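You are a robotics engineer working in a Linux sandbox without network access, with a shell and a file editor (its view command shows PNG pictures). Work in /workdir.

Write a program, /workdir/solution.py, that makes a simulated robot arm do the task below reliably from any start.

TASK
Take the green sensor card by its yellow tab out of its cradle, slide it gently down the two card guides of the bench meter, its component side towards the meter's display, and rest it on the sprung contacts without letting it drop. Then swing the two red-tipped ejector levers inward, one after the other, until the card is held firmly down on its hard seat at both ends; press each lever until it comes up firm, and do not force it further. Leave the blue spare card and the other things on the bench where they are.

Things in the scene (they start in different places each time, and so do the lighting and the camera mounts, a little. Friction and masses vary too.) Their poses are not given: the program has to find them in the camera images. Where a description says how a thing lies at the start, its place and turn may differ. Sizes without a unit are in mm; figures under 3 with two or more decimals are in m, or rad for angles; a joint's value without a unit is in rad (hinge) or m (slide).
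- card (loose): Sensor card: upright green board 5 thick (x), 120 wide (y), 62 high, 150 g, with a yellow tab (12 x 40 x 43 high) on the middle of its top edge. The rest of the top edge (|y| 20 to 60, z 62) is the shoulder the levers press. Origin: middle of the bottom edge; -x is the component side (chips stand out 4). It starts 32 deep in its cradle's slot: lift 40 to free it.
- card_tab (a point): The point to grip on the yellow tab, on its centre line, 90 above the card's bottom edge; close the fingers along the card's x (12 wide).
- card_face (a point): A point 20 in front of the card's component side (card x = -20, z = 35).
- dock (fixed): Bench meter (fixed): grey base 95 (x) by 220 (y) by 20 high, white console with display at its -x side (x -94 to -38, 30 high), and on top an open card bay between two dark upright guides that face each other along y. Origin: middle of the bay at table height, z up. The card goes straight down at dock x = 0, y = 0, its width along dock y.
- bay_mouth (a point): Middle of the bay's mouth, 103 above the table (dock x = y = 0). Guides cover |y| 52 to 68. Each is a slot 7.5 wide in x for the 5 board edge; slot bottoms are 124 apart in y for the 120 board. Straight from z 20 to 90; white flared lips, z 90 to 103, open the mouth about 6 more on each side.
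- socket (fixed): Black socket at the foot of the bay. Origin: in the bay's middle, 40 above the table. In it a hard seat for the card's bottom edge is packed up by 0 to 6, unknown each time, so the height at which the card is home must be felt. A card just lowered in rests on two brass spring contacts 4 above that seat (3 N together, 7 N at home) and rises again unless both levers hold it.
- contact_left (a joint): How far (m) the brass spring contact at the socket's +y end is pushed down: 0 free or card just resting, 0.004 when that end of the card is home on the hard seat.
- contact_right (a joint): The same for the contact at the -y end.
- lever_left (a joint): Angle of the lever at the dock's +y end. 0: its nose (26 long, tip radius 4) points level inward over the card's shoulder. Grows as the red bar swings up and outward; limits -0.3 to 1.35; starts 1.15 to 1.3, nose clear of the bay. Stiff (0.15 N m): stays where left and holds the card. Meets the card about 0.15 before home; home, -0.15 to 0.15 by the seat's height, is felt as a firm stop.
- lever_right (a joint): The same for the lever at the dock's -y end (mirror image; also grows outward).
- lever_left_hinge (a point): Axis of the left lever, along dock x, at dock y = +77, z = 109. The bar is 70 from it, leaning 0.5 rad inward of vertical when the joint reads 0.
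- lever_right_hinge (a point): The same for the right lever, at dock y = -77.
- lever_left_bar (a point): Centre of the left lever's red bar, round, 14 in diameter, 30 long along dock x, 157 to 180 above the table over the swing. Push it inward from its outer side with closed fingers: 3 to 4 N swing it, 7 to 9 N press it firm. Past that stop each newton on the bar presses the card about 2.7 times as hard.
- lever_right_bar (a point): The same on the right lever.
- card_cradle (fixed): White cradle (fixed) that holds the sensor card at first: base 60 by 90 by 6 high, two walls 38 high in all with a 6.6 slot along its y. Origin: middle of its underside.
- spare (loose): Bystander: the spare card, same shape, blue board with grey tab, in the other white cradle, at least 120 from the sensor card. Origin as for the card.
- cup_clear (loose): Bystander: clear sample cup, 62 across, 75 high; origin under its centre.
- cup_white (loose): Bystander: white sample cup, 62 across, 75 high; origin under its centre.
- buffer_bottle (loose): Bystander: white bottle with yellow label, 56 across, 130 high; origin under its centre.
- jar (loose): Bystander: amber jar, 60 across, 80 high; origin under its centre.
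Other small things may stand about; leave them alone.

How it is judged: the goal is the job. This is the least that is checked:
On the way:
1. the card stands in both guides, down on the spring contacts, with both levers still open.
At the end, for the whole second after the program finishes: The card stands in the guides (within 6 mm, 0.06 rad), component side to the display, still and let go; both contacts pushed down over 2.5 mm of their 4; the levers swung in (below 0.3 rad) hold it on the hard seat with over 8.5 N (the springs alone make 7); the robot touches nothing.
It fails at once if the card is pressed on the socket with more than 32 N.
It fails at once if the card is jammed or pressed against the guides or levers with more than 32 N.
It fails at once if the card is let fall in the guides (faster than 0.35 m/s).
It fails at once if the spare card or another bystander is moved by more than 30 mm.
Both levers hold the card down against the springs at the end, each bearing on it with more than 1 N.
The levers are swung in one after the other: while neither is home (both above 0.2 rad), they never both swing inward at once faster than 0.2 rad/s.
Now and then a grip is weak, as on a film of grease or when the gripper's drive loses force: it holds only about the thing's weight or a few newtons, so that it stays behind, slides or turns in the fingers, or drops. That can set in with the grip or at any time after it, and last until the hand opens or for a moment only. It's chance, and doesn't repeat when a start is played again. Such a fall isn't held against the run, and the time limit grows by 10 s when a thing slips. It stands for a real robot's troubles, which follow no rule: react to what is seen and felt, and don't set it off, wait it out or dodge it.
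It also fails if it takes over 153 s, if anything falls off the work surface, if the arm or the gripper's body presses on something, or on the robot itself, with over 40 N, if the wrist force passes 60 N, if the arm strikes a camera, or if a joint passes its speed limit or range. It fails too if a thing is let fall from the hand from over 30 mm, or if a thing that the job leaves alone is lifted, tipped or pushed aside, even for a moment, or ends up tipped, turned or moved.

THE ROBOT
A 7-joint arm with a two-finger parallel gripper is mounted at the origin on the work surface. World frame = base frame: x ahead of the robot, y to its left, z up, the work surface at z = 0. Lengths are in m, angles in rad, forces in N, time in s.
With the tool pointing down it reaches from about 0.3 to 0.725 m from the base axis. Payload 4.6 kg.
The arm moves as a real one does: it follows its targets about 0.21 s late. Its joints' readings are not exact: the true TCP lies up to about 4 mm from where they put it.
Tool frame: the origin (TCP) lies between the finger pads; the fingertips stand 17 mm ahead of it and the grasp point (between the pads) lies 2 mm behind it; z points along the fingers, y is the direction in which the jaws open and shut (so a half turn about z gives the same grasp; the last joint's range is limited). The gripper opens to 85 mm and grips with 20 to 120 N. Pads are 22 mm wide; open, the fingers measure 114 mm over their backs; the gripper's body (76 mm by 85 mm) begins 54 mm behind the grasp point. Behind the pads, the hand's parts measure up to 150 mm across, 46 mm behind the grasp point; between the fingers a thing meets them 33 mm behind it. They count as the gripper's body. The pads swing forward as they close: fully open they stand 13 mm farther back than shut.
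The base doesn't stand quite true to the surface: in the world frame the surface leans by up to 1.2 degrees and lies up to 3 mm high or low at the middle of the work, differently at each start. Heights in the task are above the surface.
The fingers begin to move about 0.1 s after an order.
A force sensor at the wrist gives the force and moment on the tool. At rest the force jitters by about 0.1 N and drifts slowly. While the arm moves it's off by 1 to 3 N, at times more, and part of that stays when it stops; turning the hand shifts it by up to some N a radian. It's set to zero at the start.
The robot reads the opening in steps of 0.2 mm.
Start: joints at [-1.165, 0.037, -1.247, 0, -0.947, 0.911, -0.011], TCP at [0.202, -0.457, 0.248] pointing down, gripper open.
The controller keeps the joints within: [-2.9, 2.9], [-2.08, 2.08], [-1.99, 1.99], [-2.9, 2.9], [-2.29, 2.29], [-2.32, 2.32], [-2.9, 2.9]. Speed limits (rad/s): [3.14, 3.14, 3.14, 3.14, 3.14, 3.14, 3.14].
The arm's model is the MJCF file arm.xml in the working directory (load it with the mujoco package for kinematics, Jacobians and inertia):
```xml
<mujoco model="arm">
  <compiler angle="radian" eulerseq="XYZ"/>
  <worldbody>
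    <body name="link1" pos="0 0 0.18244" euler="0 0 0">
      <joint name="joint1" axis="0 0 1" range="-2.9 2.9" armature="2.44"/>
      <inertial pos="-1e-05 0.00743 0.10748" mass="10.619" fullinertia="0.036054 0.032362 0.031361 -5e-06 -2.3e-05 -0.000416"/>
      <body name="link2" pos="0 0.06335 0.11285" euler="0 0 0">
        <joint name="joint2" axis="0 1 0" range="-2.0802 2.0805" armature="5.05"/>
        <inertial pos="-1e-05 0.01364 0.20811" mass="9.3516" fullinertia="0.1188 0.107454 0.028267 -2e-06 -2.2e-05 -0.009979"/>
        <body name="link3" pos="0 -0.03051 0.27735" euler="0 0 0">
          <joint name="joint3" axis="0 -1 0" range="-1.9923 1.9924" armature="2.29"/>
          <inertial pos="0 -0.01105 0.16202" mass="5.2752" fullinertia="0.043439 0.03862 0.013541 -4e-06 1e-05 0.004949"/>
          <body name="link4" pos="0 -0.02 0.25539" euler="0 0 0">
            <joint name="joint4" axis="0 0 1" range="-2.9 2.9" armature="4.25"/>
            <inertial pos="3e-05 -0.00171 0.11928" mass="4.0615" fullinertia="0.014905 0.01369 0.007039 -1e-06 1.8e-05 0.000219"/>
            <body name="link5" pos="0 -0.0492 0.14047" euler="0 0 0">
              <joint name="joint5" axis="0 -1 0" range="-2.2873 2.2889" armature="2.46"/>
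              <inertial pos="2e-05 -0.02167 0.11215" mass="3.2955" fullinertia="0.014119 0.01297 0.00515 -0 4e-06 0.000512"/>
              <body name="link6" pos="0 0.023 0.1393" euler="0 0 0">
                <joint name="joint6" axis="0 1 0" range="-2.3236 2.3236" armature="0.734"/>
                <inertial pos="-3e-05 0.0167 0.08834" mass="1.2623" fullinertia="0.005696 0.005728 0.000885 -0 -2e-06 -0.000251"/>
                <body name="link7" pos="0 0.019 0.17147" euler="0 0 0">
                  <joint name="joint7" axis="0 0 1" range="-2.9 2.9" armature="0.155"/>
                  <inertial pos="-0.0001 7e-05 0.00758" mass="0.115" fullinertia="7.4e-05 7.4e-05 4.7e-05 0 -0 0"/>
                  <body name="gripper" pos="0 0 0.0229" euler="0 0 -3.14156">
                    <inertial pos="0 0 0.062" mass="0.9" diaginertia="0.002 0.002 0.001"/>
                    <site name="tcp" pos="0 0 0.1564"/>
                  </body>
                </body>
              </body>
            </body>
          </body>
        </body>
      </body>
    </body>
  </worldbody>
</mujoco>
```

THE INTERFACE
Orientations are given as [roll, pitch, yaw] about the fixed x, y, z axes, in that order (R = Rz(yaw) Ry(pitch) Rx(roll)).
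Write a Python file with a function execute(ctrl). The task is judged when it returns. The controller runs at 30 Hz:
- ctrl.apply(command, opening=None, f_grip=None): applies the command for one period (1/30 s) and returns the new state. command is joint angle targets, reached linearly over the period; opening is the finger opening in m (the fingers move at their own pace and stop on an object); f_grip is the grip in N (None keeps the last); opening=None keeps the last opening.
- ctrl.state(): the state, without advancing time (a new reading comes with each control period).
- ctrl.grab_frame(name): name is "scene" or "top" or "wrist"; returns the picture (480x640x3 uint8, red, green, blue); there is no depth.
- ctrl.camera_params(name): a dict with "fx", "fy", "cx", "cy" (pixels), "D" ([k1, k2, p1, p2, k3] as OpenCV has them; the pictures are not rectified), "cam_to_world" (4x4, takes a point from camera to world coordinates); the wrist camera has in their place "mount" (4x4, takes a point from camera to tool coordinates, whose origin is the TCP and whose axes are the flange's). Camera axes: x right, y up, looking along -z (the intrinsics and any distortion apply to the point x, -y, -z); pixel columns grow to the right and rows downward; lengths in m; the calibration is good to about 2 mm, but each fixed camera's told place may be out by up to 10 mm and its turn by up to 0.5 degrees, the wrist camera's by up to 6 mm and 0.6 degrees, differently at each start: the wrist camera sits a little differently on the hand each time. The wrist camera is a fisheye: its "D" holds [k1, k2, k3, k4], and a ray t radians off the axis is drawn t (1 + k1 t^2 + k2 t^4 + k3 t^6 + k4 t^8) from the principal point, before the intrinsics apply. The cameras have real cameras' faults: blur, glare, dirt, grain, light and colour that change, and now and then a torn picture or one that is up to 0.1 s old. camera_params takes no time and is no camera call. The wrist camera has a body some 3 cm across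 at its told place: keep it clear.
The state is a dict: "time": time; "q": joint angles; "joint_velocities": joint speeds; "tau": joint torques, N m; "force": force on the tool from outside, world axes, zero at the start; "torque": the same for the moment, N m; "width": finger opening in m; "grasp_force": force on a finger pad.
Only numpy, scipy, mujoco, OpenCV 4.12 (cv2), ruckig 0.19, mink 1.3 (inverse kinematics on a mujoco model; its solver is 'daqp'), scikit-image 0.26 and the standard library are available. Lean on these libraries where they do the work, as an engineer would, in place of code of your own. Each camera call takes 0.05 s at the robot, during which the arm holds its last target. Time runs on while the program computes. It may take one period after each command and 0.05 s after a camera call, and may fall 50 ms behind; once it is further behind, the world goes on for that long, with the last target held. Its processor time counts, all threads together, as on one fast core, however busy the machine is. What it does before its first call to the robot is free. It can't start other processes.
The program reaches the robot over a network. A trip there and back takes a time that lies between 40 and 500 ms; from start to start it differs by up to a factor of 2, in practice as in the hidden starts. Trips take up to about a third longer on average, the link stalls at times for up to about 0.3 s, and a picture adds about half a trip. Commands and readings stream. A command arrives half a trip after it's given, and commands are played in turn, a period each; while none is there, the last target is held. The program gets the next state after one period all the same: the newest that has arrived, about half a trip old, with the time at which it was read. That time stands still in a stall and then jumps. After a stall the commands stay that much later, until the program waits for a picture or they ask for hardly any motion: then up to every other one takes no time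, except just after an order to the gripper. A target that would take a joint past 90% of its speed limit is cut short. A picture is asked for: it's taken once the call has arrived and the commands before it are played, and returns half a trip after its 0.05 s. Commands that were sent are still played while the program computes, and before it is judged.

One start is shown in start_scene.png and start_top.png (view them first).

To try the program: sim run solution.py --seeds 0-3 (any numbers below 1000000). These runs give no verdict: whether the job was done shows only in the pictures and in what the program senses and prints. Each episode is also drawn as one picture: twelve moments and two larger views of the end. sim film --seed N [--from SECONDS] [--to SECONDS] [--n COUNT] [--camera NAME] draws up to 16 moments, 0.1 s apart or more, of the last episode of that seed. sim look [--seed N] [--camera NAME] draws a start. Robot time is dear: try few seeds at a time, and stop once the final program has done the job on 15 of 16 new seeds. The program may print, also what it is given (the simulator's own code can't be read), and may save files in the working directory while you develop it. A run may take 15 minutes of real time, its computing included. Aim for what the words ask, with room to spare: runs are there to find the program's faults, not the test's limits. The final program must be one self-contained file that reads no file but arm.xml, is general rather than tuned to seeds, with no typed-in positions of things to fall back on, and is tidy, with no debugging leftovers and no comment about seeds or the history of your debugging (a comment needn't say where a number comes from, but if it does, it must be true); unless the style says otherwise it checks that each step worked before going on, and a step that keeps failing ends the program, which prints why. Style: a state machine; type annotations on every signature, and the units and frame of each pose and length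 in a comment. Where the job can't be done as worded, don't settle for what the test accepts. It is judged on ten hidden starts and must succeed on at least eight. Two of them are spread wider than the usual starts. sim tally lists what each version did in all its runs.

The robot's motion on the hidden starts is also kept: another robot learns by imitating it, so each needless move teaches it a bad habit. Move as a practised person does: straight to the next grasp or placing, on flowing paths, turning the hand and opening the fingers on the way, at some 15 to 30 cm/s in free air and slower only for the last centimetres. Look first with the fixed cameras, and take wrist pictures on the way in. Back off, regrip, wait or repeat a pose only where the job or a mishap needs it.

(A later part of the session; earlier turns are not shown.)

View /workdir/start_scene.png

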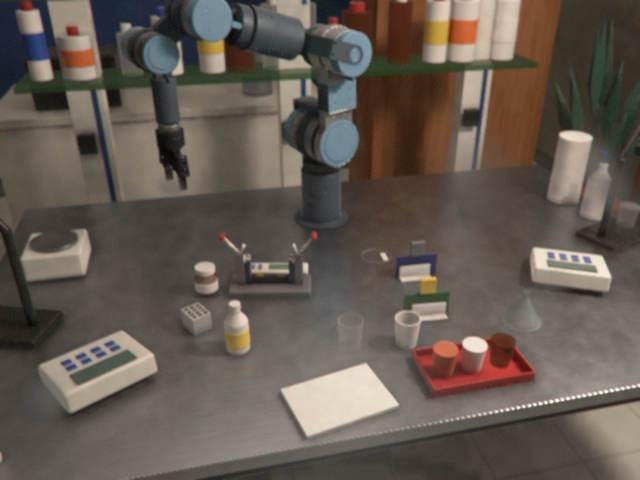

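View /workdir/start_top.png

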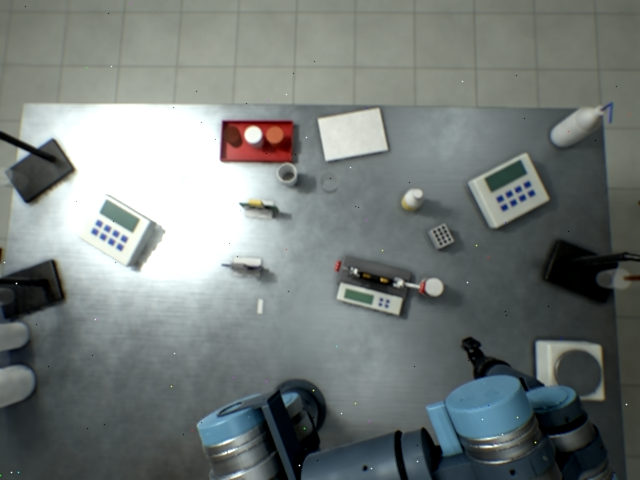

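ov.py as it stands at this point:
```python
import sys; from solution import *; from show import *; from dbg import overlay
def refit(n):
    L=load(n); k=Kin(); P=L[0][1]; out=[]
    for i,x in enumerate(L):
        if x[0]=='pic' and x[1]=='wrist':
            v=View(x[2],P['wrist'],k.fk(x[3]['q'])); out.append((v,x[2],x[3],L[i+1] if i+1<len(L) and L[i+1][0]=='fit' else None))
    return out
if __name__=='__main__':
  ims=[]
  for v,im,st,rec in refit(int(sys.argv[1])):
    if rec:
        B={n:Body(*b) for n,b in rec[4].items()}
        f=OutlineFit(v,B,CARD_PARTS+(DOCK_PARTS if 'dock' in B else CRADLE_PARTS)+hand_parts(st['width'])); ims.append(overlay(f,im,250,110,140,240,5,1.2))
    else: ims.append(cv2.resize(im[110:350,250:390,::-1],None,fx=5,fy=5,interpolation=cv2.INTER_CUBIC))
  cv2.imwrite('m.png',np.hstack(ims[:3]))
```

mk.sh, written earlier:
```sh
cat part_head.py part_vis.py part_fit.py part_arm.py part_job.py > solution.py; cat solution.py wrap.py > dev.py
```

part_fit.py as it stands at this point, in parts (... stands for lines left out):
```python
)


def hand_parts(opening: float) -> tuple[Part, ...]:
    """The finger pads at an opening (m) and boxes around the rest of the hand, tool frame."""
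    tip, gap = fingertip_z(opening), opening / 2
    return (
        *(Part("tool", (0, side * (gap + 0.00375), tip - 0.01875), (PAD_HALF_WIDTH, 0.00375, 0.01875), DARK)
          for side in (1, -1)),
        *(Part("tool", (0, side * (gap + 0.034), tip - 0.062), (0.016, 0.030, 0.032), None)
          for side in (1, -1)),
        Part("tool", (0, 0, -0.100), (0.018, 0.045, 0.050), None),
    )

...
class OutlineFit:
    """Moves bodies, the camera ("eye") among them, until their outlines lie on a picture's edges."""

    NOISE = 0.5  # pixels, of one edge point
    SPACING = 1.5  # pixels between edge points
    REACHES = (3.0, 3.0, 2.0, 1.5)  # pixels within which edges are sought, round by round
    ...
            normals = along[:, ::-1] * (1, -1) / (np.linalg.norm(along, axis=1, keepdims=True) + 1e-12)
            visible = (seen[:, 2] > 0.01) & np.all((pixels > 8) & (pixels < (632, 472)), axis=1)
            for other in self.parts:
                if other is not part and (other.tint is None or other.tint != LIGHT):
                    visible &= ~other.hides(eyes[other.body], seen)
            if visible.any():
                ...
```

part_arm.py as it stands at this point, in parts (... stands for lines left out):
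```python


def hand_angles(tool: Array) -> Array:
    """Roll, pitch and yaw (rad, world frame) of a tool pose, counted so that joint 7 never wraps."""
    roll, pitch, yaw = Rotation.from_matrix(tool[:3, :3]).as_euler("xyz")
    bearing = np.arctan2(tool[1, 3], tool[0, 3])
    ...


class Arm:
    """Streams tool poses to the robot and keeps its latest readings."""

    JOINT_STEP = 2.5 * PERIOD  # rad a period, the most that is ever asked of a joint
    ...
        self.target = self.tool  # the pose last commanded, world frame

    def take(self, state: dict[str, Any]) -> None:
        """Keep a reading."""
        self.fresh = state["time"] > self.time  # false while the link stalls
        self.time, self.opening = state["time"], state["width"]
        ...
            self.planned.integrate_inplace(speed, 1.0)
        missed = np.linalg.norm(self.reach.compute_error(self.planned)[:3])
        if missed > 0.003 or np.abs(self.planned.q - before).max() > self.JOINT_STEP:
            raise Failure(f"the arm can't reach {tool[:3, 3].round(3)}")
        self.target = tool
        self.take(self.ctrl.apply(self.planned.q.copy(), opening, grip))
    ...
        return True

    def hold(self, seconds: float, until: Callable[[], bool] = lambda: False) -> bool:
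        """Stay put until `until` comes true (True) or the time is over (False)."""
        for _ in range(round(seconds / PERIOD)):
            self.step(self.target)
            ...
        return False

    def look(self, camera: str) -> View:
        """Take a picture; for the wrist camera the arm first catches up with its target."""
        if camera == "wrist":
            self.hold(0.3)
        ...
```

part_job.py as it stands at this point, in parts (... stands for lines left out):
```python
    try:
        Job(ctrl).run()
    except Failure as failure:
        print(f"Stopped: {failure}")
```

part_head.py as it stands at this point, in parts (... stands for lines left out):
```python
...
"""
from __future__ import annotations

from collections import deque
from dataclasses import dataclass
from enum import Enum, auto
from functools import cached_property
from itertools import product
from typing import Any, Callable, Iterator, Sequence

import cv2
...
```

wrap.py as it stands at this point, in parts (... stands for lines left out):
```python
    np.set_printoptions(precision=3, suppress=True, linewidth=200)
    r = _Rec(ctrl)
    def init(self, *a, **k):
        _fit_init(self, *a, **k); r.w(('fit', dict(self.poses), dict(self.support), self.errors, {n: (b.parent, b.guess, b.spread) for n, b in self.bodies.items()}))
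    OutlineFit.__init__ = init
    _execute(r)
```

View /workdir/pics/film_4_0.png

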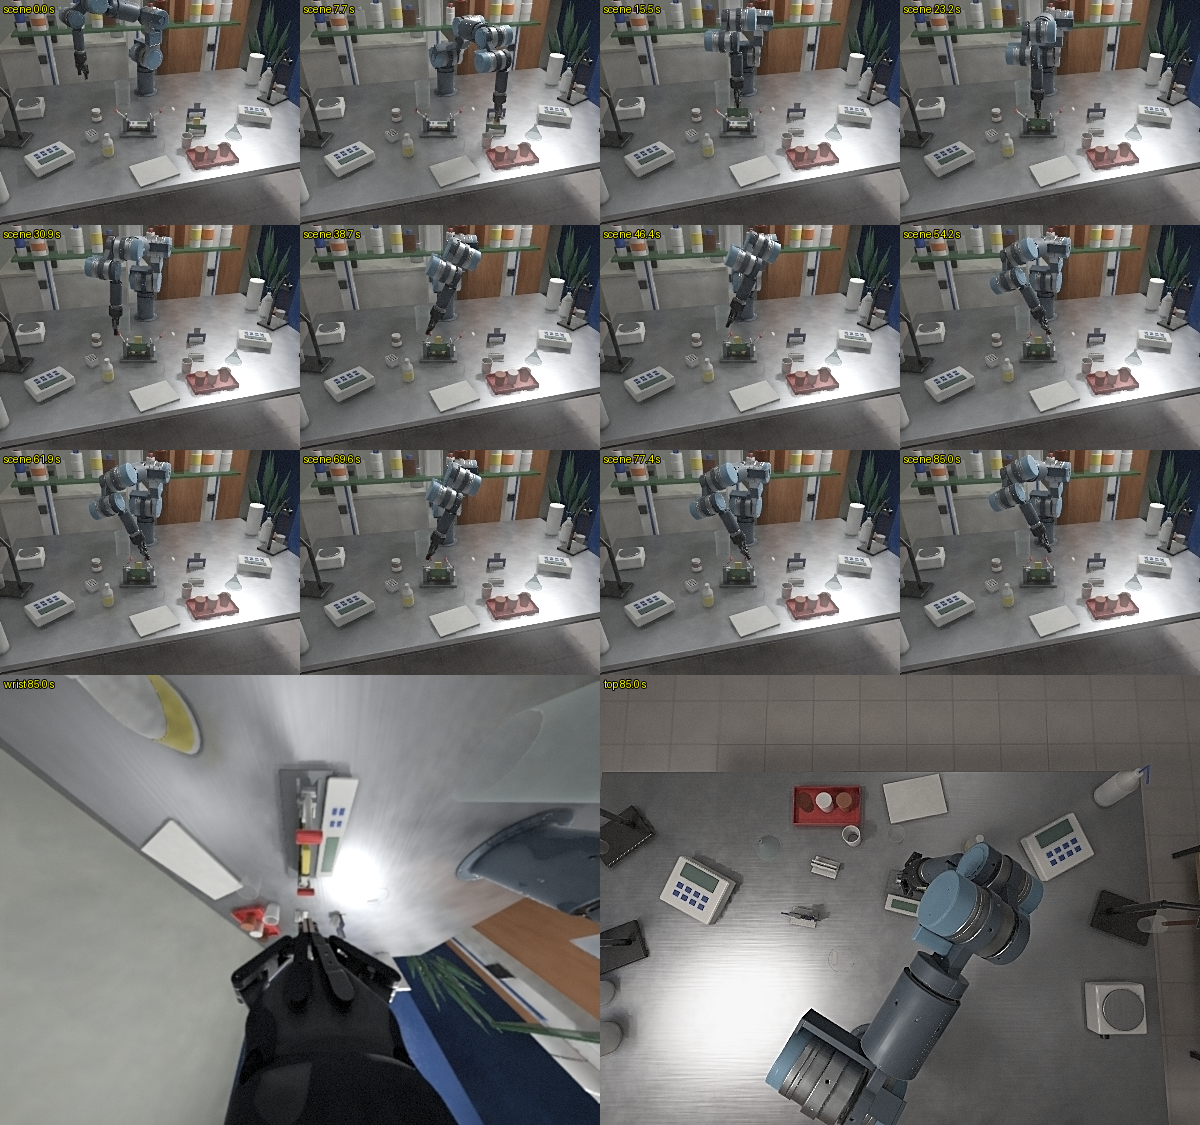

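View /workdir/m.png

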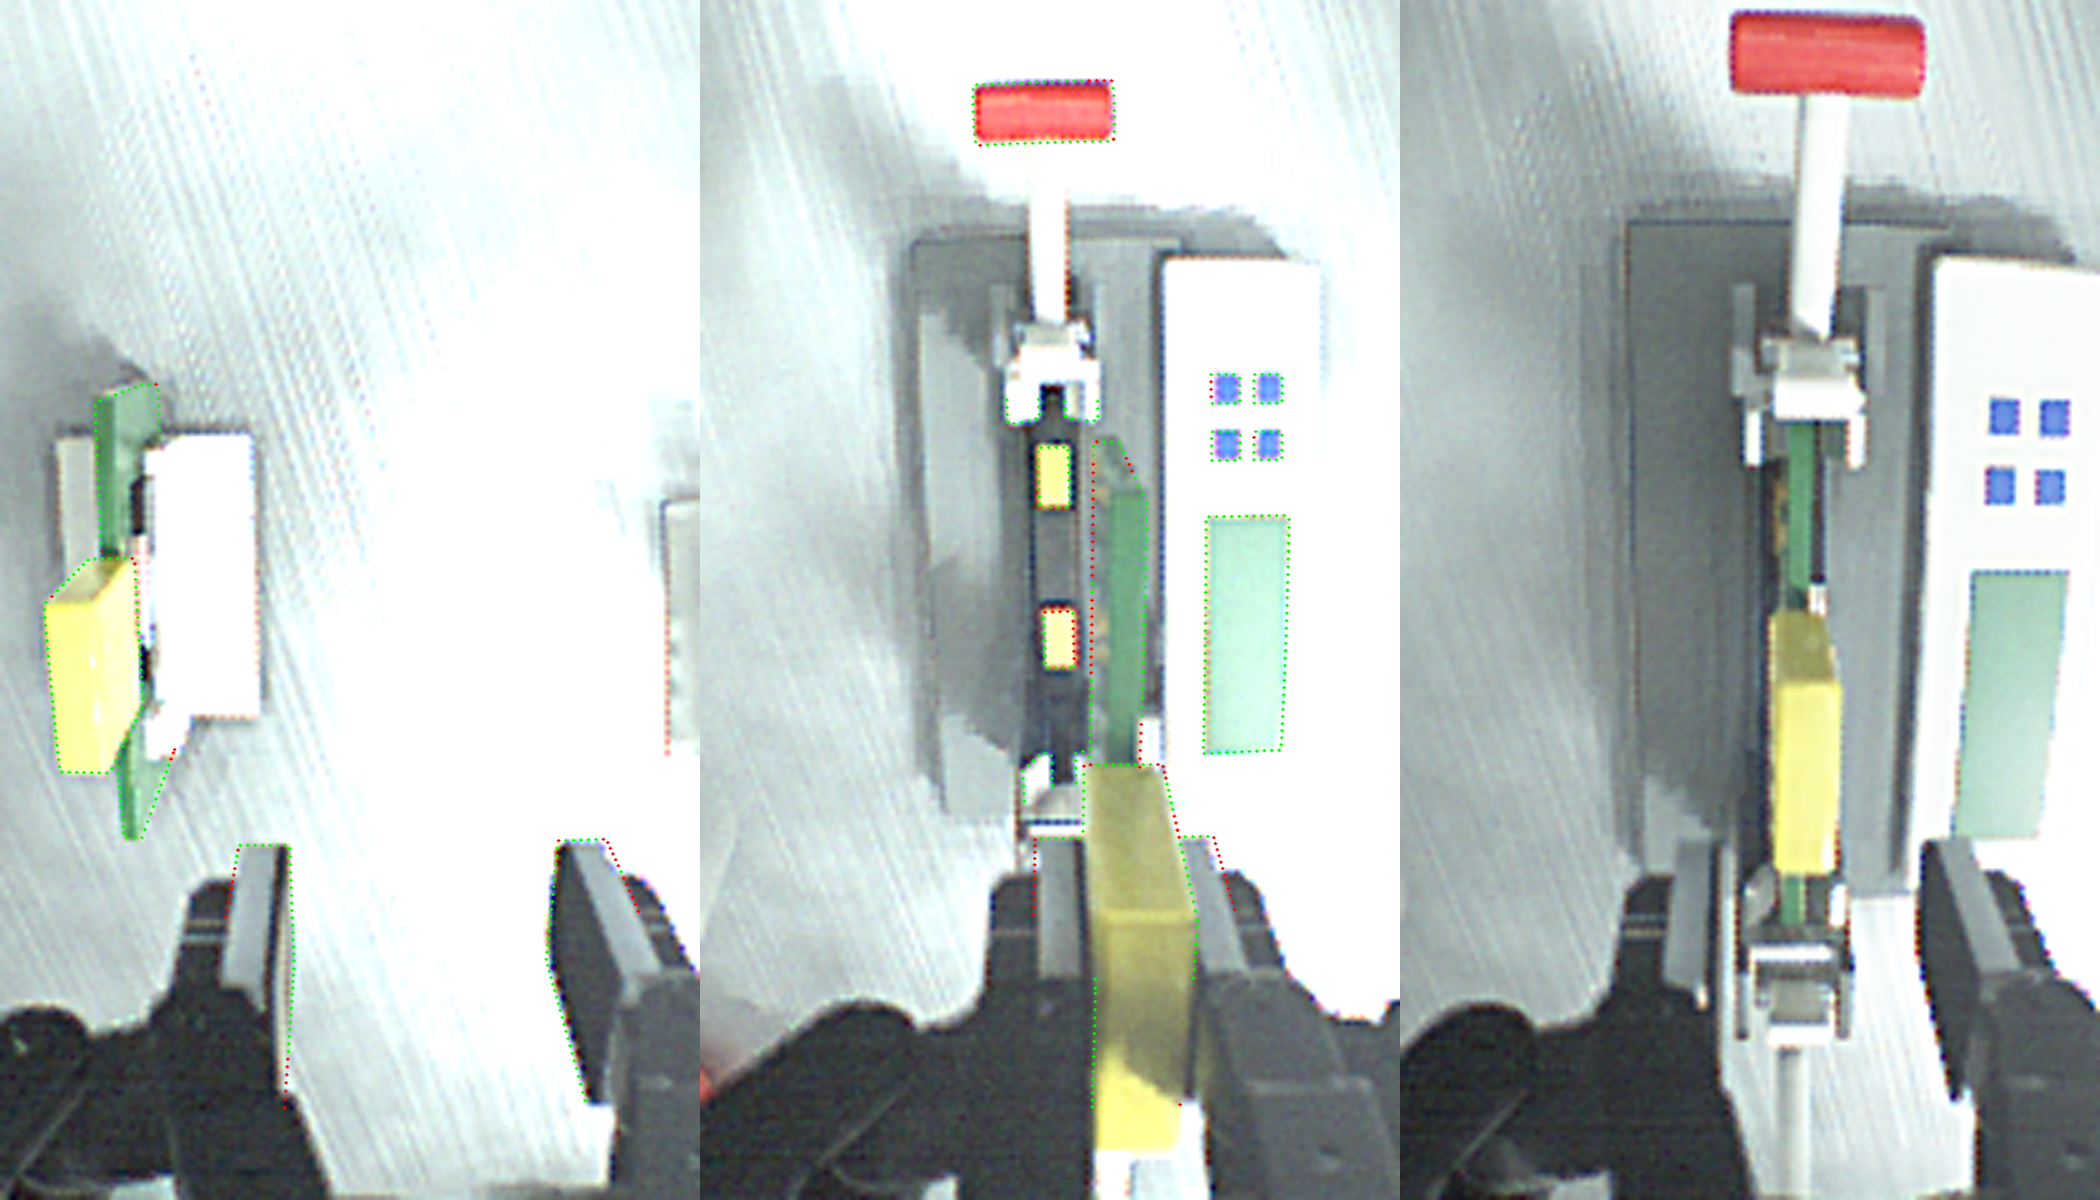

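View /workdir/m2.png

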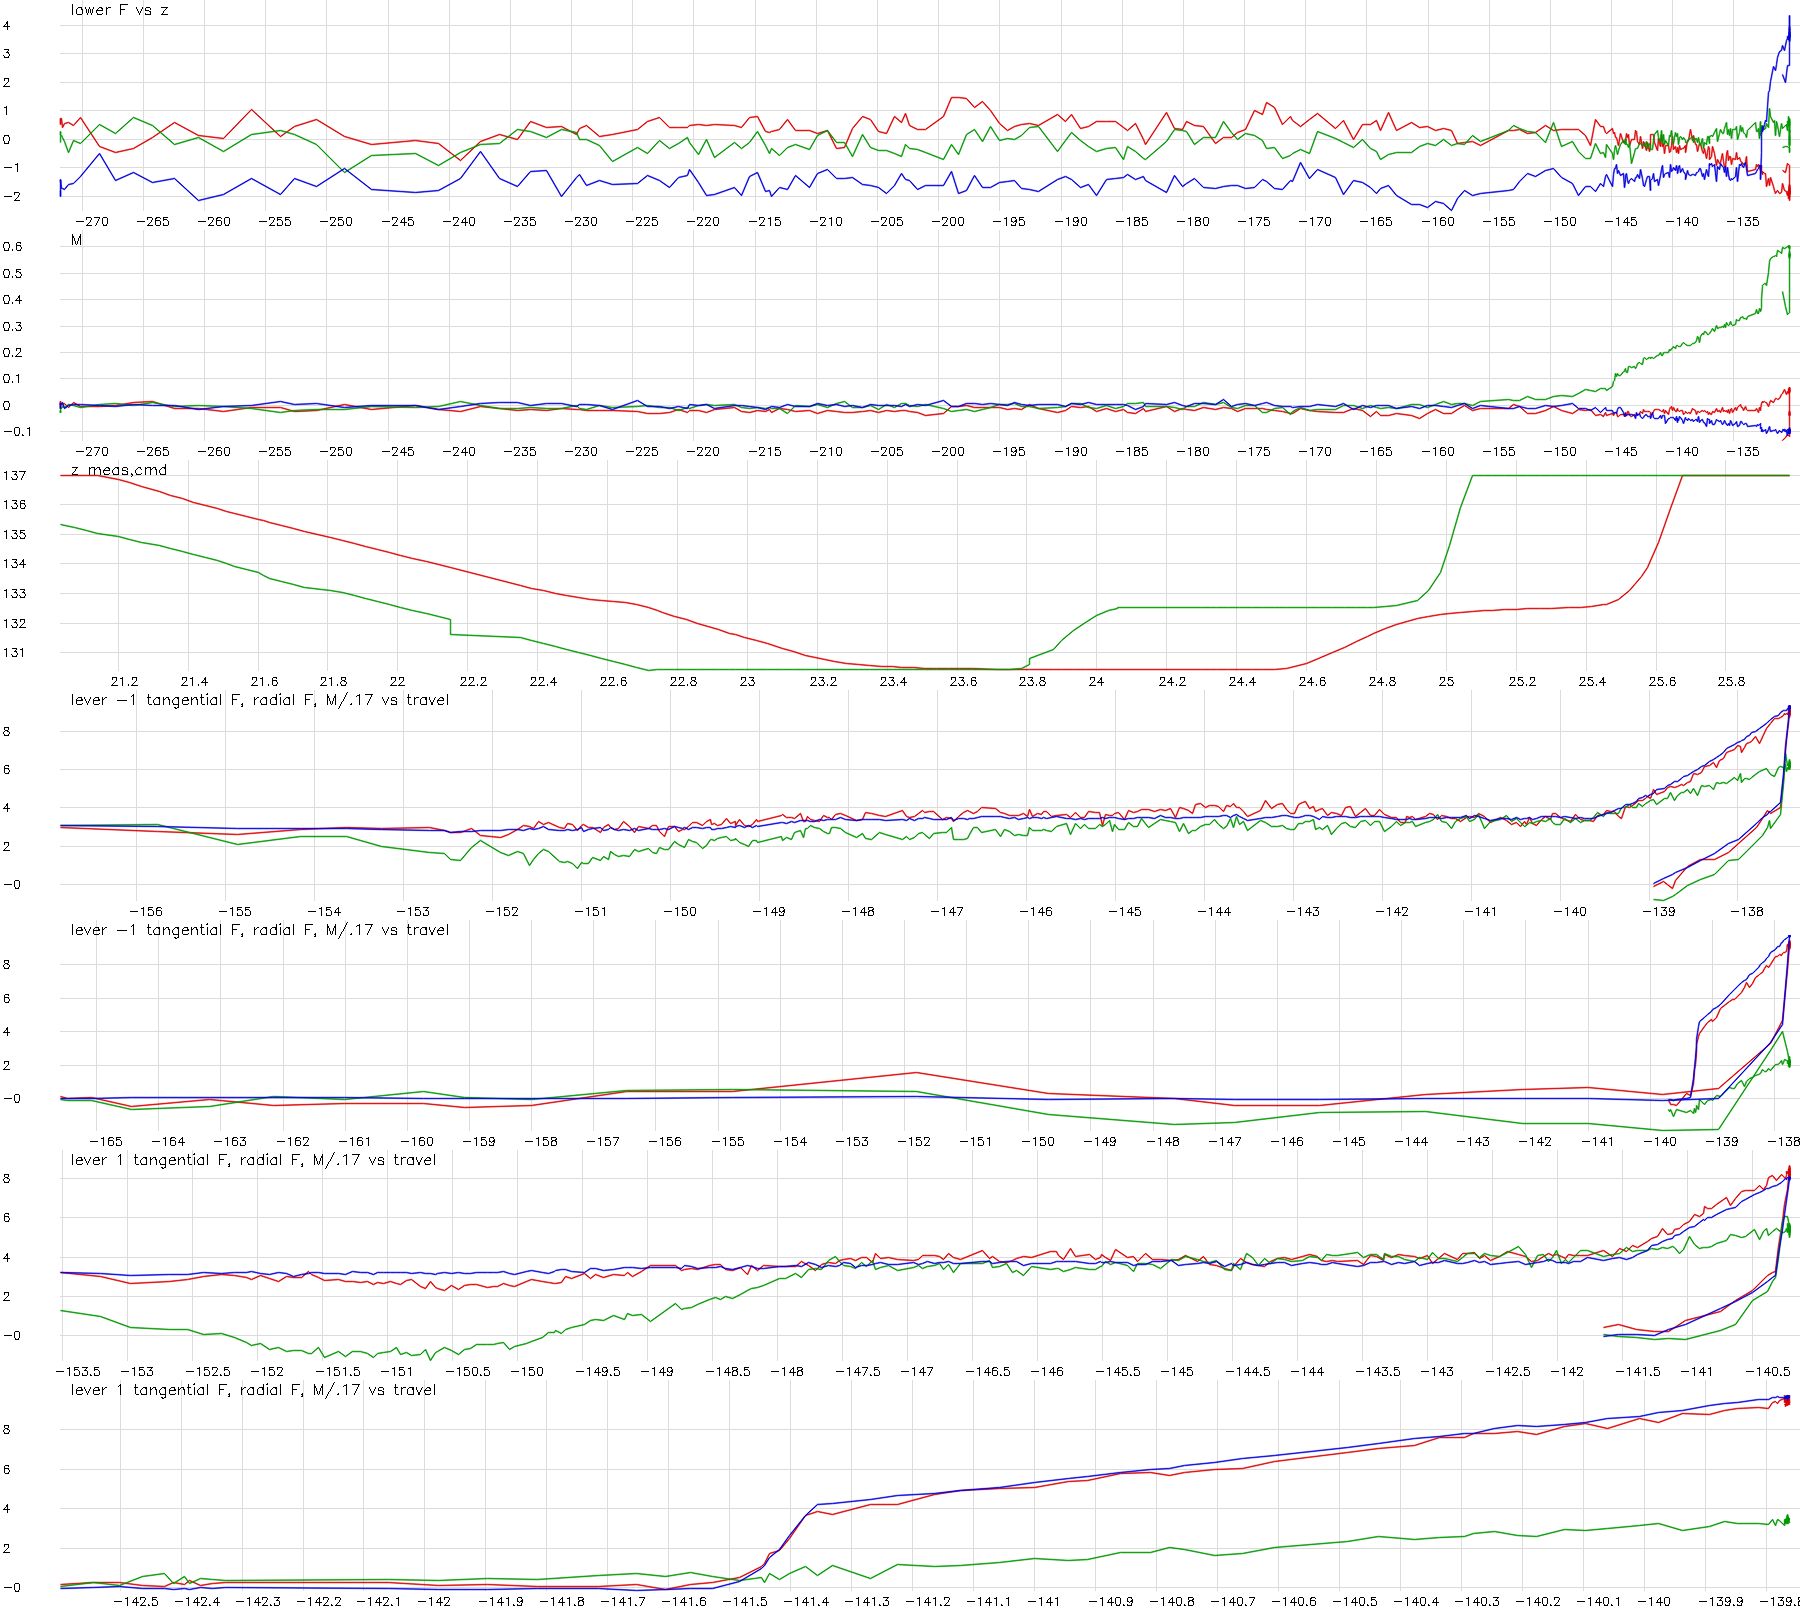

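```bash
cd /workdir; python - <<'E'
s=open('part_fit.py').read()
s=s.replace('NOISE = 0.5  # pixels, of one edge point','NOISE = 1.0  # pixels for one edge point: generous, as neighbours err together')
s=s.replace('''def hand_parts(opening: float) -> tuple[Part, ...]:
    """The finger pads at an opening (m) and boxes around the rest of the hand, tool frame."""''','''def hand_parts(opening: float, tint: Tint | None = None) -> tuple[Part, ...]:
    """The finger pads at an opening (m) and boxes around the rest of the hand, tool frame."""''')
s=s.replace('0.00375, 0.01875), DARK)','0.00375, 0.01875), tint)')
s=s.replace('Part("tool", (0, 0, -0.100), (0.018, 0.045, 0.050), None)','Part("tool", (0, 0, -0.104), (0.012, 0.045, 0.050), None)')
s=s.replace('if other is not part and (other.tint is None or other.tint != LIGHT):','if other is not part:')
s+='''
def component_side_faces(view: View, eye: Array, card: Array) -> bool:
    """Whether the camera sees the chips of the card; both poses are in the world frame."""
    to_eye = np.linalg.solve(eye, card)
    face = 0.0025 * np.sign(np.linalg.inv(to_eye)[0, 3])  # m, card x of the face that is seen

    def greenness(ys: Array) -> Array:
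        points = np.array(list(product([face], ys, (0.039, 0.042, 0.045))))
        return view.read(view.rgb, view.project(carry(to_eye, points))) @ GREEN

    bare = np.median(greenness(np.array([-0.054, -0.052, -0.050, 0.052, 0.054])))
    return bool(np.median(greenness(np.linspace(-0.036, 0.036, 25))) < 0.45 * bare)


def search_grip(view: View, eye: Array, held: Array) -> Array:
    """The card's pose in the hand, which may have slid and turned from `held`; all in the tool frame.

    The camera sees the card edge on, so three edges tell: the board's end and both ends of the tab.
    """
    side, slide, turn = np.mgrid[-0.005:0.0051:0.001, -0.036:0.006:0.001, -0.4:0.4:0.01].reshape(3, -1)
    pivot = np.array([0, 0, GRIP_HEIGHT])  # m, card frame
    to_eye = np.linalg.solve(eye, held)
    tab, board = CARD_PARTS
    score = -0.1 * np.sqrt((side / 0.002) ** 2 + (slide / 0.010) ** 2 + (turn / 0.05) ** 2)
    for part, senses, contrast in ((tab, (1, -1), 10), (board, (1,), 5)):
        y, z = (part.corners[::2, 1:] - pivot[1:]).T[:, :, None]
        moved = np.stack(np.broadcast_arrays(0, y * np.cos(turn) - z * np.sin(turn) + side,
                                             y * np.sin(turn) + z * np.cos(turn) + slide), -1)
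        pixels = view.project(carry(to_eye, moved + pivot))
        plane = cv2.GaussianBlur(cv2.transform(view.rgb, np.array([part.tint])), (0, 0), 1.2)
        rise = np.gradient(plane, axis=0)
        for sense in senses:  # +1: the end nearer the top of the picture
            end = pixels[np.argmin(sense * pixels[..., 1], axis=0), np.arange(len(turn))]
            score += np.tanh(sense * view.read(rise, end.reshape(11, -1, 2)).ravel() / contrast)
    best = score.argmax()
    return held @ pose(pivot + (0, side[best], slide[best]), (turn[best], 0, 0)) @ pose(-pivot)

'''
open('part_fit.py','w').write(s)
E
cat > part_arm.py <<'E'

# ---------------------------------------------------------------------------------- the arm

FAST, BRISK, CAREFUL = 0.28, 0.15, 0.06  # m/s
TURN_SPEED = 1.2  # rad/s


@dataclass(frozen=True)
class Leg:
    """A straight piece of a path."""
    tool: Array  # the tool pose at its end, world frame
    speed: float  # m/s
    opening: float | None = None  # m, ordered as the leg begins


def hand_angles(tool: Array) -> Array:
    """Roll, pitch and yaw (rad, world frame) of a tool pose, counted so that joint 7 never wraps."""
    roll, pitch, yaw = Rotation.from_matrix(tool[:3, :3]).as_euler("xyz")
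    bearing = np.arctan2(tool[1, 3], tool[0, 3])
    return np.array([roll % (2 * np.pi), pitch, bearing + wrap(yaw - bearing)])


def row_of(tool: Array) -> Array:
    """A tool pose as position (m) and hand angles (rad), world frame."""
    return np.r_[tool[:3, 3], hand_angles(tool)]


def tool_of(row: Array) -> Array:
    """The tool pose (world frame) that `row_of` turned into this row."""
    return pose(row[:3], Rotation.from_euler("xyz", row[3:]).as_rotvec())


def flowing_path(start: Array, legs: Sequence[Leg], blend: float) -> tuple[Array, dict[int, float]]:
    """Rows (see `row_of`), one a period, along the legs with corners rounded over `blend` s.

    Also the openings (m) to order, by the index of the row.
    """
    knots = np.array([row_of(tool) for tool in (start, *(leg.tool for leg in legs))])
    spans = np.diff(knots, axis=0)
    durations = np.maximum(np.linalg.norm(spans[:, :3], axis=1) / [leg.speed for leg in legs],
                           np.linalg.norm(spans[:, 3:], axis=1) / TURN_SPEED)
    times = np.r_[0, np.cumsum(durations + 1e-6)]
    margin = round(blend / PERIOD / 2)
    window = np.hanning(2 * margin + 3)[1:-1]
    ticks = PERIOD * np.arange(1 - margin, np.ceil(times[-1] / PERIOD) + margin + 1)
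    rows = np.stack([np.interp(ticks, times, column) for column in knots.T], -1)
    orders = {int(np.searchsorted(ticks, time)): leg.opening
              for time, leg in zip(times, legs) if leg.opening is not None}
    return convolve1d(rows, window / window.sum(), axis=0, mode="nearest"), orders


class Arm:
    """Streams tool poses to the robot and keeps its latest readings."""

    JOINT_STEP = 2.6 * PERIOD  # rad a period, the most that is ever asked of a joint
    GRIP = 20.0  # N

    def __init__(self, ctrl: Any) -> None:
        model = mujoco.MjModel.from_xml_path("arm.xml")
        self.ctrl = ctrl
        self.planned, self.measured = mink.Configuration(model), mink.Configuration(model)
        self.reach = mink.FrameTask("tcp", "site", position_cost=1.0, orientation_cost=0.5, lm_damping=1e-3)
        self.posture = mink.PostureTask(model, cost=3e-3 * np.array([0, 0, 1, 3, 1, 1, 0]))
        self.limits = [mink.ConfigurationLimit(model)]
        self.forces: deque[Array] = deque(maxlen=3)  # N, world frame
        self.time = -1.0  # s, of the newest reading
        self.take(ctrl.state())
        self.planned.update(self.measured.q)
        self.posture.set_target(self.measured.q)
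        self.target = self.tool  # the pose last commanded, world frame

    def take(self, state: dict[str, Any]) -> None:
        """Keep a reading."""
        if state["time"] > self.time:
            self.forces.append(np.asarray(state["force"]))
        self.time, self.opening = state["time"], state["width"]
        self.measured.update(np.asarray(state["q"]))
        self.tool = self.measured.get_transform_frame_to_world("tcp", "site").as_matrix()  # world frame

    @property
    def force(self) -> Array:
        """Smoothed force on the tool (N, world frame)."""
        return np.mean(self.forces, axis=0)

    @property
    def lead(self) -> Array:
        """The travel (m, world frame) that is commanded but whose effect hasn't been felt yet."""
        return self.target[:3, 3] - self.tool[:3, 3]

    def step(self, tool: Array, opening: float | None = None) -> None:
        """Command a tool pose (world frame) and an opening (m) for one period."""
        before = self.planned.q.copy()
        self.reach.set_target(mink.SE3.from_matrix(tool))
        for _ in range(2):
            change = mink.solve_ik(self.planned, [self.reach, self.posture], 1.0, "daqp", 1e-6, limits=self.limits)
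            self.planned.integrate_inplace(change, 1.0)
        missed = np.linalg.norm(self.reach.compute_error(self.planned)[:3])
        if missed > 0.003 or np.abs(self.planned.q - before).max() > self.JOINT_STEP:
            raise Failure(f"the arm can't reach {tool[:3, 3].round(3)}")
        self.target = tool
        self.take(self.ctrl.apply(self.planned.q.copy(), opening, None if opening is None else self.GRIP))

    def move(self, legs: Sequence[Leg], blend: float = 0.6, unless: Callable[[], bool] = lambda: False) -> bool:
        """Flow along the legs; brake and return False if `unless` comes true on the way."""
        rows, orders = flowing_path(self.target, legs, blend)
        for index, row in enumerate(rows):
            self.step(tool_of(row), orders.get(index))
            if unless():
                pace = row - rows[max(index - 1, 0)]
                periods = int(np.linalg.norm(pace[:3]) / PERIOD / 0.04)  # brakes at 1.2 m/s^2
                for share in np.cumsum(np.linspace(1, 0, periods + 2)[1:-1]):
                    self.step(tool_of(row + share * pace))
                return False
        return True

    def hold(self, seconds: float, until: Callable[[], bool] = lambda: False) -> bool:
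        """Stay put until `until` comes true (True) or the time is over (False)."""
        for _ in range(round(seconds / PERIOD)):
            self.step(self.target)
            if until():
                return True
        return False

    def look(self, camera: str) -> View:
        """Take a picture; for the wrist camera the arm first catches up with its target."""
        if camera == "wrist":
            self.hold(0.3)
        image = self.ctrl.grab_frame(camera)
        self.take(self.ctrl.state())
        return View(image, self.ctrl.camera_params(camera), self.tool if camera == "wrist" else np.eye(4))

E
cat > part_job.py <<'E'

# ---------------------------------------------------------------------------------- the job

class State(Enum):
    SURVEY = auto()  # find meter and card with the fixed cameras
    SIGHT_CARD = auto()  # measure the card with the wrist camera, on the way to it
    GRASP = auto()
    CARRY = auto()
    SIGHT_BAY = auto()  # measure the bay and the held card in one wrist picture
    LOWER = auto()
    RELEASE = auto()
    SWING_LEVER = auto()
    INSPECT = auto()
    FIND_CARD = auto()  # the card has left the hand
    DONE = auto()


def lifted(frame: Array, height: float) -> Array:
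    """A pose (world frame) raised by a height (m)."""
    return pose((0, 0, height)) @ frame


def hand_down(facing: int) -> Array:
    """Tool pose in the card or dock frame: fingers down, jaws along x, camera towards -y if facing is 1."""
    return pose(turn=(0, 0, -facing * np.pi / 2)) @ pose(turn=(np.pi, 0, 0))


class Job:
    """The state machine: one method a state, each returning the state to go on with."""

    VISITS = 6  # a state that comes up more often than this ends the program
    READY_OPENING = 0.040  # m
    SIGHT_HEIGHT = 0.180  # m, dock z of the card's bottom edge for the picture of the bay
    REST_RANGE = (0.039, 0.055)  # m, dock z at which the card may seem to meet the contacts
    FIRM = 7.8  # N on a bar
    SWING = 3.4  # N on a bar while it pushes the card down against the springs
    STOP_STIFFNESS = 3300.0  # N/m at a bar whose lever is home

    def __init__(self, ctrl: Any) -> None:
        self.arm = Arm(ctrl)
        self.dock = np.eye(4)  # world frame
        self.card = np.eye(4)  # world frame, where it was last seen standing
        self.held = np.eye(4)  # the card's pose, tool frame
        self.eye: Body | None = None  # the wrist camera on the hand, as calibrated so far
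        self.facing = 1  # see hand_down
        self.rest = CONTACT_Z  # m, dock z of the card's bottom edge on the contacts
        self.levers: list[int] = []  # sides still to be swung in
        self.exit: list[Leg] = []  # the way clear of the last step, with which the next move begins
        self.trouble = ""

    def run(self) -> None:
        """Go from state to state until the job is done."""
        steps: dict[State, Callable[[], State]] = {
            State.SURVEY: self.survey, State.SIGHT_CARD: self.sight_card, State.GRASP: self.grasp,
            State.CARRY: self.carry, State.SIGHT_BAY: self.sight_bay, State.LOWER: self.lower,
            State.RELEASE: self.release, State.SWING_LEVER: self.swing_lever, State.INSPECT: self.inspect,
            State.FIND_CARD: self.find_card,
        }
        visits: Counter[State] = Counter()
        state = State.SURVEY
        while state is not State.DONE:
            visits[state] += 1
            if visits[state] > self.VISITS:
                raise Failure(f"{state.name} keeps failing: {self.trouble}")
            print(f"{self.arm.time:5.1f} s  {state.name}")
            state = steps[state]()

    def mishap(self, trouble: str, state: State) -> State:
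        """Report what went wrong and name the state that deals with it."""
        self.trouble = trouble
        print(f"         {trouble}")
        return state

    def go(self, legs: Sequence[Leg], blend: float = 0.6, unless: Callable[[], bool] = lambda: False) -> bool:
        """Leave the last place by its exit and flow on along the legs."""
        legs, self.exit = [*self.exit, *legs], []
        return self.arm.move(legs, blend, unless)

    def camera(self, view: View) -> Body:
        """The wrist camera as far as it is known."""
        return self.eye or Body("tool", view.mount, spread_of(0.003, 0.003, 0.003, 0.005, 0.005, 0.005))

    def card_gone(self) -> bool:
        """Whether the fingers have closed on nothing."""
        return self.arm.opening < TAB_THICKNESS - 0.004

    def tab_grip(self) -> Array:
        """The tool pose, card frame, that puts the grasp point on the tab's grip point."""
        return pose((0, 0, GRIP_HEIGHT - 0.002)) @ hand_down(self.facing)

    def in_bay(self, height: float) -> Array:
        """Tool pose (world frame) that centres the held card in the bay, its bottom edge at dock z = height (m)."""
        return self.dock @ pose((0, 0, height)) @ np.linalg.inv(self.held)

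    def card_height(self, tool: Array) -> float:
        """Dock z (m) of the held card's bottom edge at a tool pose (world frame)."""
        return float(np.linalg.solve(self.dock, tool @ self.held)[2, 3])

    def choose_facing(self) -> None:
        """Of the two ways to hold the tab, take the nearer that keeps joint 7 in range at card and dock."""
        def cost(facing: int) -> float:
            tools = [frame @ hand_down(facing) for frame in (self.card, self.dock)]
            twists = [hand_angles(tool)[2] - np.arctan2(tool[1, 3], tool[0, 3]) for tool in tools]
            turning = abs(hand_angles(tools[0])[2] - hand_angles(self.arm.target)[2])
            return turning + 100 * max(np.abs(twists).max() - 2.65, 0)
        self.facing = min((1, -1), key=cost)

    def survey(self) -> State:
        """Find the meter and the card roughly."""
        views = [self.arm.look(name) for name in ("scene", "top")]
        self.dock, dock_score = search_bench(views, DOCK_SPOTS, np.arange(-np.pi, np.pi, 0.06))
        self.card, card_score = search_bench(views, CARD_SPOTS, np.arange(-np.pi / 2, np.pi / 2, 0.08))
        if dock_score < 0.5 or card_score < 0.3:
            return self.mishap("the fixed cameras don't show both meter and card", State.SURVEY)
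        return State.SIGHT_CARD

    def sight_card(self) -> State:
        """Measure the card from above and to one side, calibrating the camera on the finger pads."""
        arm = self.arm
        self.choose_facing()
        near_side = -np.sign(self.card[:2, 0] @ self.card[:2, 3])
        lookout = self.card @ pose((0.07 * near_side, 0, 0.115)) @ self.tab_grip()
        self.go([Leg(lookout, FAST, self.READY_OPENING)], blend=0.8)
        view = arm.look("wrist")
        guess, score = search_near(view, CARD_SPOTS, self.card, 0.5)
        card = Body("world", lifted(guess, 0.006), spread_of(0.01, 0.01, 0.004, 0.01, 0.01, 0.05))
        fit = OutlineFit(view, {"eye": self.camera(view), "card": card},
                         CARD_PARTS + CRADLE_PARTS + hand_parts(arm.opening, DARK))
        if score < 0.3 or fit.support["card"] < 0.6 or fit.support["tool"] < 0.4:
            return self.mishap("the wrist picture doesn't show the card and fingers clearly", State.SIGHT_CARD)
        self.eye, self.card = fit.refined("eye"), fit.poses["card"]
        if component_side_faces(view, fit.poses["eye"], self.card) != (near_side < 0):
            self.card = self.card @ pose(turn=(0, 0, np.pi))
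        self.choose_facing()
        return State.GRASP

    def grasp(self) -> State:
        """Come down on the tab and close the fingers."""
        arm = self.arm
        above, near, grip = (self.card @ pose((0, 0, height)) @ self.tab_grip() for height in (0.055, 0.015, 0))
        self.go([Leg(above, BRISK), Leg(near, 0.1), Leg(grip, CAREFUL)], blend=0.5)
        arm.step(grip, 0.0)
        closed = arm.hold(2.5, lambda: arm.opening < TAB_THICKNESS + 0.002)
        arm.hold(0.1)
        if not closed or self.card_gone():
            arm.step(grip, self.READY_OPENING)
            self.exit = [Leg(lifted(grip, 0.07), BRISK)]
            return self.mishap("the fingers didn't close on the tab", State.SIGHT_CARD)
        self.held = np.linalg.inv(self.tab_grip())
        return State.CARRY

    def carry(self) -> State:
        """Draw the card out of its slot and take it over the lever bars to above the bay."""
        start, end = self.arm.target, self.in_bay(self.SIGHT_HEIGHT)
        free = self.card @ pose((0, 0, 0.04)) @ self.tab_grip()
        legs = [Leg(free, 0.12), Leg(lifted(start, 0.19), FAST), Leg(lifted(end, 0.02), FAST), Leg(end, BRISK)]
        if not self.go(legs, unless=self.card_gone):
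            return self.mishap("the card has slipped out of the fingers", State.FIND_CARD)
        return State.SIGHT_BAY

    def sight_bay(self) -> State:
        """Measure the bay, and how the card hangs in the hand."""
        arm = self.arm
        self.go([]) if self.exit else None
        view = arm.look("wrist")
        if self.card_gone():
            return self.mishap("the card has slipped out of the fingers", State.FIND_CARD)
        guess, score = search_near(view, DOCK_SPOTS, self.dock, 0.25)
        eye = self.camera(view)
        seen = search_grip(view, eye.guess, self.held)
        change = np.linalg.solve(self.held, seen)
        slipped = abs(change[2, 3]) > 0.005 or abs(turn_of(change)[0]) > 0.035
        print("grip", change[:3, 3] * 1e3, turn_of(change))
        card = (Body("tool", seen, spread_of(0.0002, 0.004, 0.004, 0.04, 0.002, 0.002)) if slipped else
                Body("tool", self.held, spread_of(0.0002, 0.0015, 0.0015, 0.008, 0.002, 0.002)))
        dock = Body("world", guess, spread_of(0.01, 0.01, 0.004, 0.01, 0.01, 0.05))
        fit = OutlineFit(view, {"eye": eye, "card": card, **dock_bodies(dock, LEVER_OPEN)},
                         CARD_PARTS + DOCK_PARTS + hand_parts(arm.opening))
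        if score < 0.3 or fit.support["dock"] < 0.6 or fit.support["card"] < 0.4:
            return self.mishap("the wrist picture doesn't show the bay and card clearly", State.SIGHT_BAY)
        self.dock, self.held = fit.poses["dock"], fit.refined("card").guess
        return State.LOWER

    def lower(self) -> State:
        """Slide the card down the guides until the contacts bear it."""
        arm = self.arm
        zero = arm.force
        down = -self.dock[:3, 2]

        def load() -> Array:
            return (arm.force - zero) @ self.dock[:3, :3]  # N, dock frame

        legs = [Leg(self.in_bay(0.150), 0.1), Leg(self.in_bay(0.105), 0.04), Leg(self.in_bay(0.085), 0.02)]
        self.go(legs, blend=0.4, unless=lambda: self.card_gone() or load()[2] > 4)
        height, shift = self.card_height(arm.target), np.zeros(3)  # m, dock frame
        while load()[2] < 2.3 and height > self.REST_RANGE[0] - 0.004 and not self.card_gone():
            # The travel not yet felt must fit into the springs' 4 mm.
            speed, lead = (np.interp(height, (0.052, 0.060), ends) for ends in ((0.0045, 0.009), (0.0032, 0.0060)))
            height -= np.clip(lead - arm.lead @ down, 0, speed * PERIOD)
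            shift[:2] += 0.0002 * PERIOD * (load() - np.clip(load(), -1, 1))[:2]
            arm.step(self.dock @ pose(shift) @ np.linalg.solve(self.dock, self.in_bay(height)))
        self.rest = self.card_height(arm.tool)
        print("rest", self.rest, height, load(), shift * 1e3)
        if self.card_gone():
            return self.mishap("the card has slipped out of the fingers", State.FIND_CARD)
        if load()[2] < 2.3 or not self.REST_RANGE[0] < self.rest < self.REST_RANGE[1]:
            self.exit = [Leg(self.in_bay(self.SIGHT_HEIGHT), CAREFUL)]
            return self.mishap("the card didn't come to rest at the height of the contacts", State.SIGHT_BAY)
        self.go([Leg(lifted(arm.target, self.rest - height), 0.015)], blend=0.2)
        return State.RELEASE

    def release(self) -> State:
        """Let go of the card."""
        arm = self.arm
        arm.step(arm.target, 0.030)
        if not arm.hold(2.0, lambda: arm.opening > TAB_THICKNESS + 0.003):
            return self.mishap("the fingers don't open", State.RELEASE)
        self.exit = [Leg(lifted(arm.target, 0.08), BRISK)]
        self.levers = [-self.facing, self.facing]
        return State.SWING_LEVER

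    def pusher(self, side: int, angle: float, gap: float = 0.0) -> Array:
        """Tool pose (world frame) with the shut fingers `gap` m outside a bar at a lever angle (rad).

        The hand leans inward with the lever to keep the fingertips off its stem. It also rises along
        the bar, at first faster than the bar rolls, so that friction helps the swing.
        """
        lean = np.interp(angle, (0.35, 1.0), (0.38, 0))
        overlap = np.interp(angle, (-0.2, 0.3, 0.75, 1.3), (0.006, 0.0095, 0.011, 0.017))
        fingers = pose((0, side * (BAR_RADIUS + PAD_HALF_WIDTH + gap), FINGERTIP_Z - overlap))
        return self.dock @ pose(bar_centre(side, angle), (side * lean, 0, 0)) @ fingers @ hand_down(self.facing)

    def swing_lever(self) -> State:
        """Swing the next lever in and press it until it comes up firm."""
        arm, side = self.arm, self.levers[0]
        shoulder = self.rest - 0.004 + 0.062  # m, dock z when the card is home
        home = np.arcsin((shoulder + NOSE_RADIUS - HINGE_Z) / NOSE_ARM)
        angle = home + 0.11
        outside = self.pusher(side, 1.3, 0.006)
        approach = [Leg(lifted(outside, 0.058), FAST, 0.0), Leg(outside, 0.12)]
        self.go(approach + [Leg(self.pusher(side, a), 0.03 if a < angle + 0.1 else CAREFUL)
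                            for a in np.linspace(1.3, angle, 24)], blend=0.45)

        efforts: list[float] = []  # N
        deadline = arm.time + 20
        while angle > -0.3 and arm.time < deadline:
            inward = self.dock[:3, :3] @ (0, -side * np.cos(angle - BAR_LEAN), np.sin(angle - BAR_LEAN))
            efforts.append(-arm.force @ inward)
            # The steady force of the swing shows how far the sensor's zero has wandered.
            missing = self.FIRM + np.clip(np.median(efforts) - self.SWING, -1, 1) - efforts[-1]
            if missing < 0.4 and abs(arm.lead @ inward) < 0.001:
                break
            # Never command more travel than would make up the missing force if the stop began now.
            angle -= np.clip(missing / self.STOP_STIFFNESS - arm.lead @ inward, 0, 0.0022 * PERIOD) / BAR_ARM
            arm.step(self.pusher(side, angle))
        print("lever", side, "home", home, "angle", angle, np.median(efforts), efforts[-1])
        clear = self.pusher(side, angle, 0.006)
        self.exit = [Leg(clear, CAREFUL), Leg(lifted(clear, 0.04), BRISK)]
        if missing >= 0.4 or angle > 0.25:
            return self.mishap("the lever didn't come up firm where the card is home", State.INSPECT)
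        self.levers.pop(0)
        return State.SWING_LEVER if self.levers else State.INSPECT

    def inspect(self) -> State:
        """Draw back and see that the card stands in the bay under both levers."""
        arm = self.arm
        self.go([Leg(self.dock @ pose((0, 0.06 * self.facing, 0.25)) @ hand_down(self.facing), BRISK)])
        view = arm.look("wrist")
        dock = Body("world", self.dock, spread_of(0.002, 0.002, 0.002, 0.005, 0.005, 0.005))
        card = Body("dock", pose((0, 0, self.rest - 0.004)), spread_of(0.001, 0.001, 0.002, 0.01, 0.01, 0.01))
        fit = OutlineFit(view, {"eye": self.camera(view), **dock_bodies(dock, 0.0), "card": card},
                         CARD_PARTS + DOCK_PARTS + hand_parts(arm.opening))
        return State.DONE

    def find_card(self) -> State:
        raise Failure("lost")


def execute(ctrl: Any) -> None:
    """Do the job, or print why it can't be done."""
    try:
        Job(ctrl).run()
    except Failure as failure:
        print(f"Stopped: {failure}")
    else:
        print("The card is on its seat under both levers.")
E
sed -i 's/^from collections import deque/from collections import Counter, deque/; s/Callable, Iterator, /Callable, /' part_head.py
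sed -i "s/_fit_init(self, \*a, \*\*k); /_fit_init(self, *a, **k); print('   fit', {n: round(v, 2) for n, v in self.support.items() if v}, self.errors.round(1)); /" wrap.py
sh mk.sh; python - <<'E'
from ov import *
import time
np.set_printoptions(precision=3,suppress=True)
R=refit(0)
v,im,st,rec=R[0]; print(component_side_faces(v,rec[1]['eye'],rec[1]['card']))
v,im,st,rec=R[1]; B={n:Body(*b) for n,b in rec[4].items()}
for d in (np.eye(4),pose((0,0,.015)),pose((0,0,.09),(.1,0,0))@pose((0,0,-.08))):
    t=time.time(); s=search_grip(v,B['eye'].guess,B['card'].guess@d); c=np.linalg.solve(B['card'].guess,s); print(c[:3,3]*1e3,turn_of(c),time.time()-t)
E
```

```text
True
[-0.    -0.9    2.004] [-0.01  0.   -0.  ] 0.03399825096130371
[ 0.    -1.8    2.018] [-0.02 -0.    0.  ] 0.027414798736572266
[ 0.    11.423  7.09 ] [ 0.19 -0.   -0.  ] 0.02874279022216797
```

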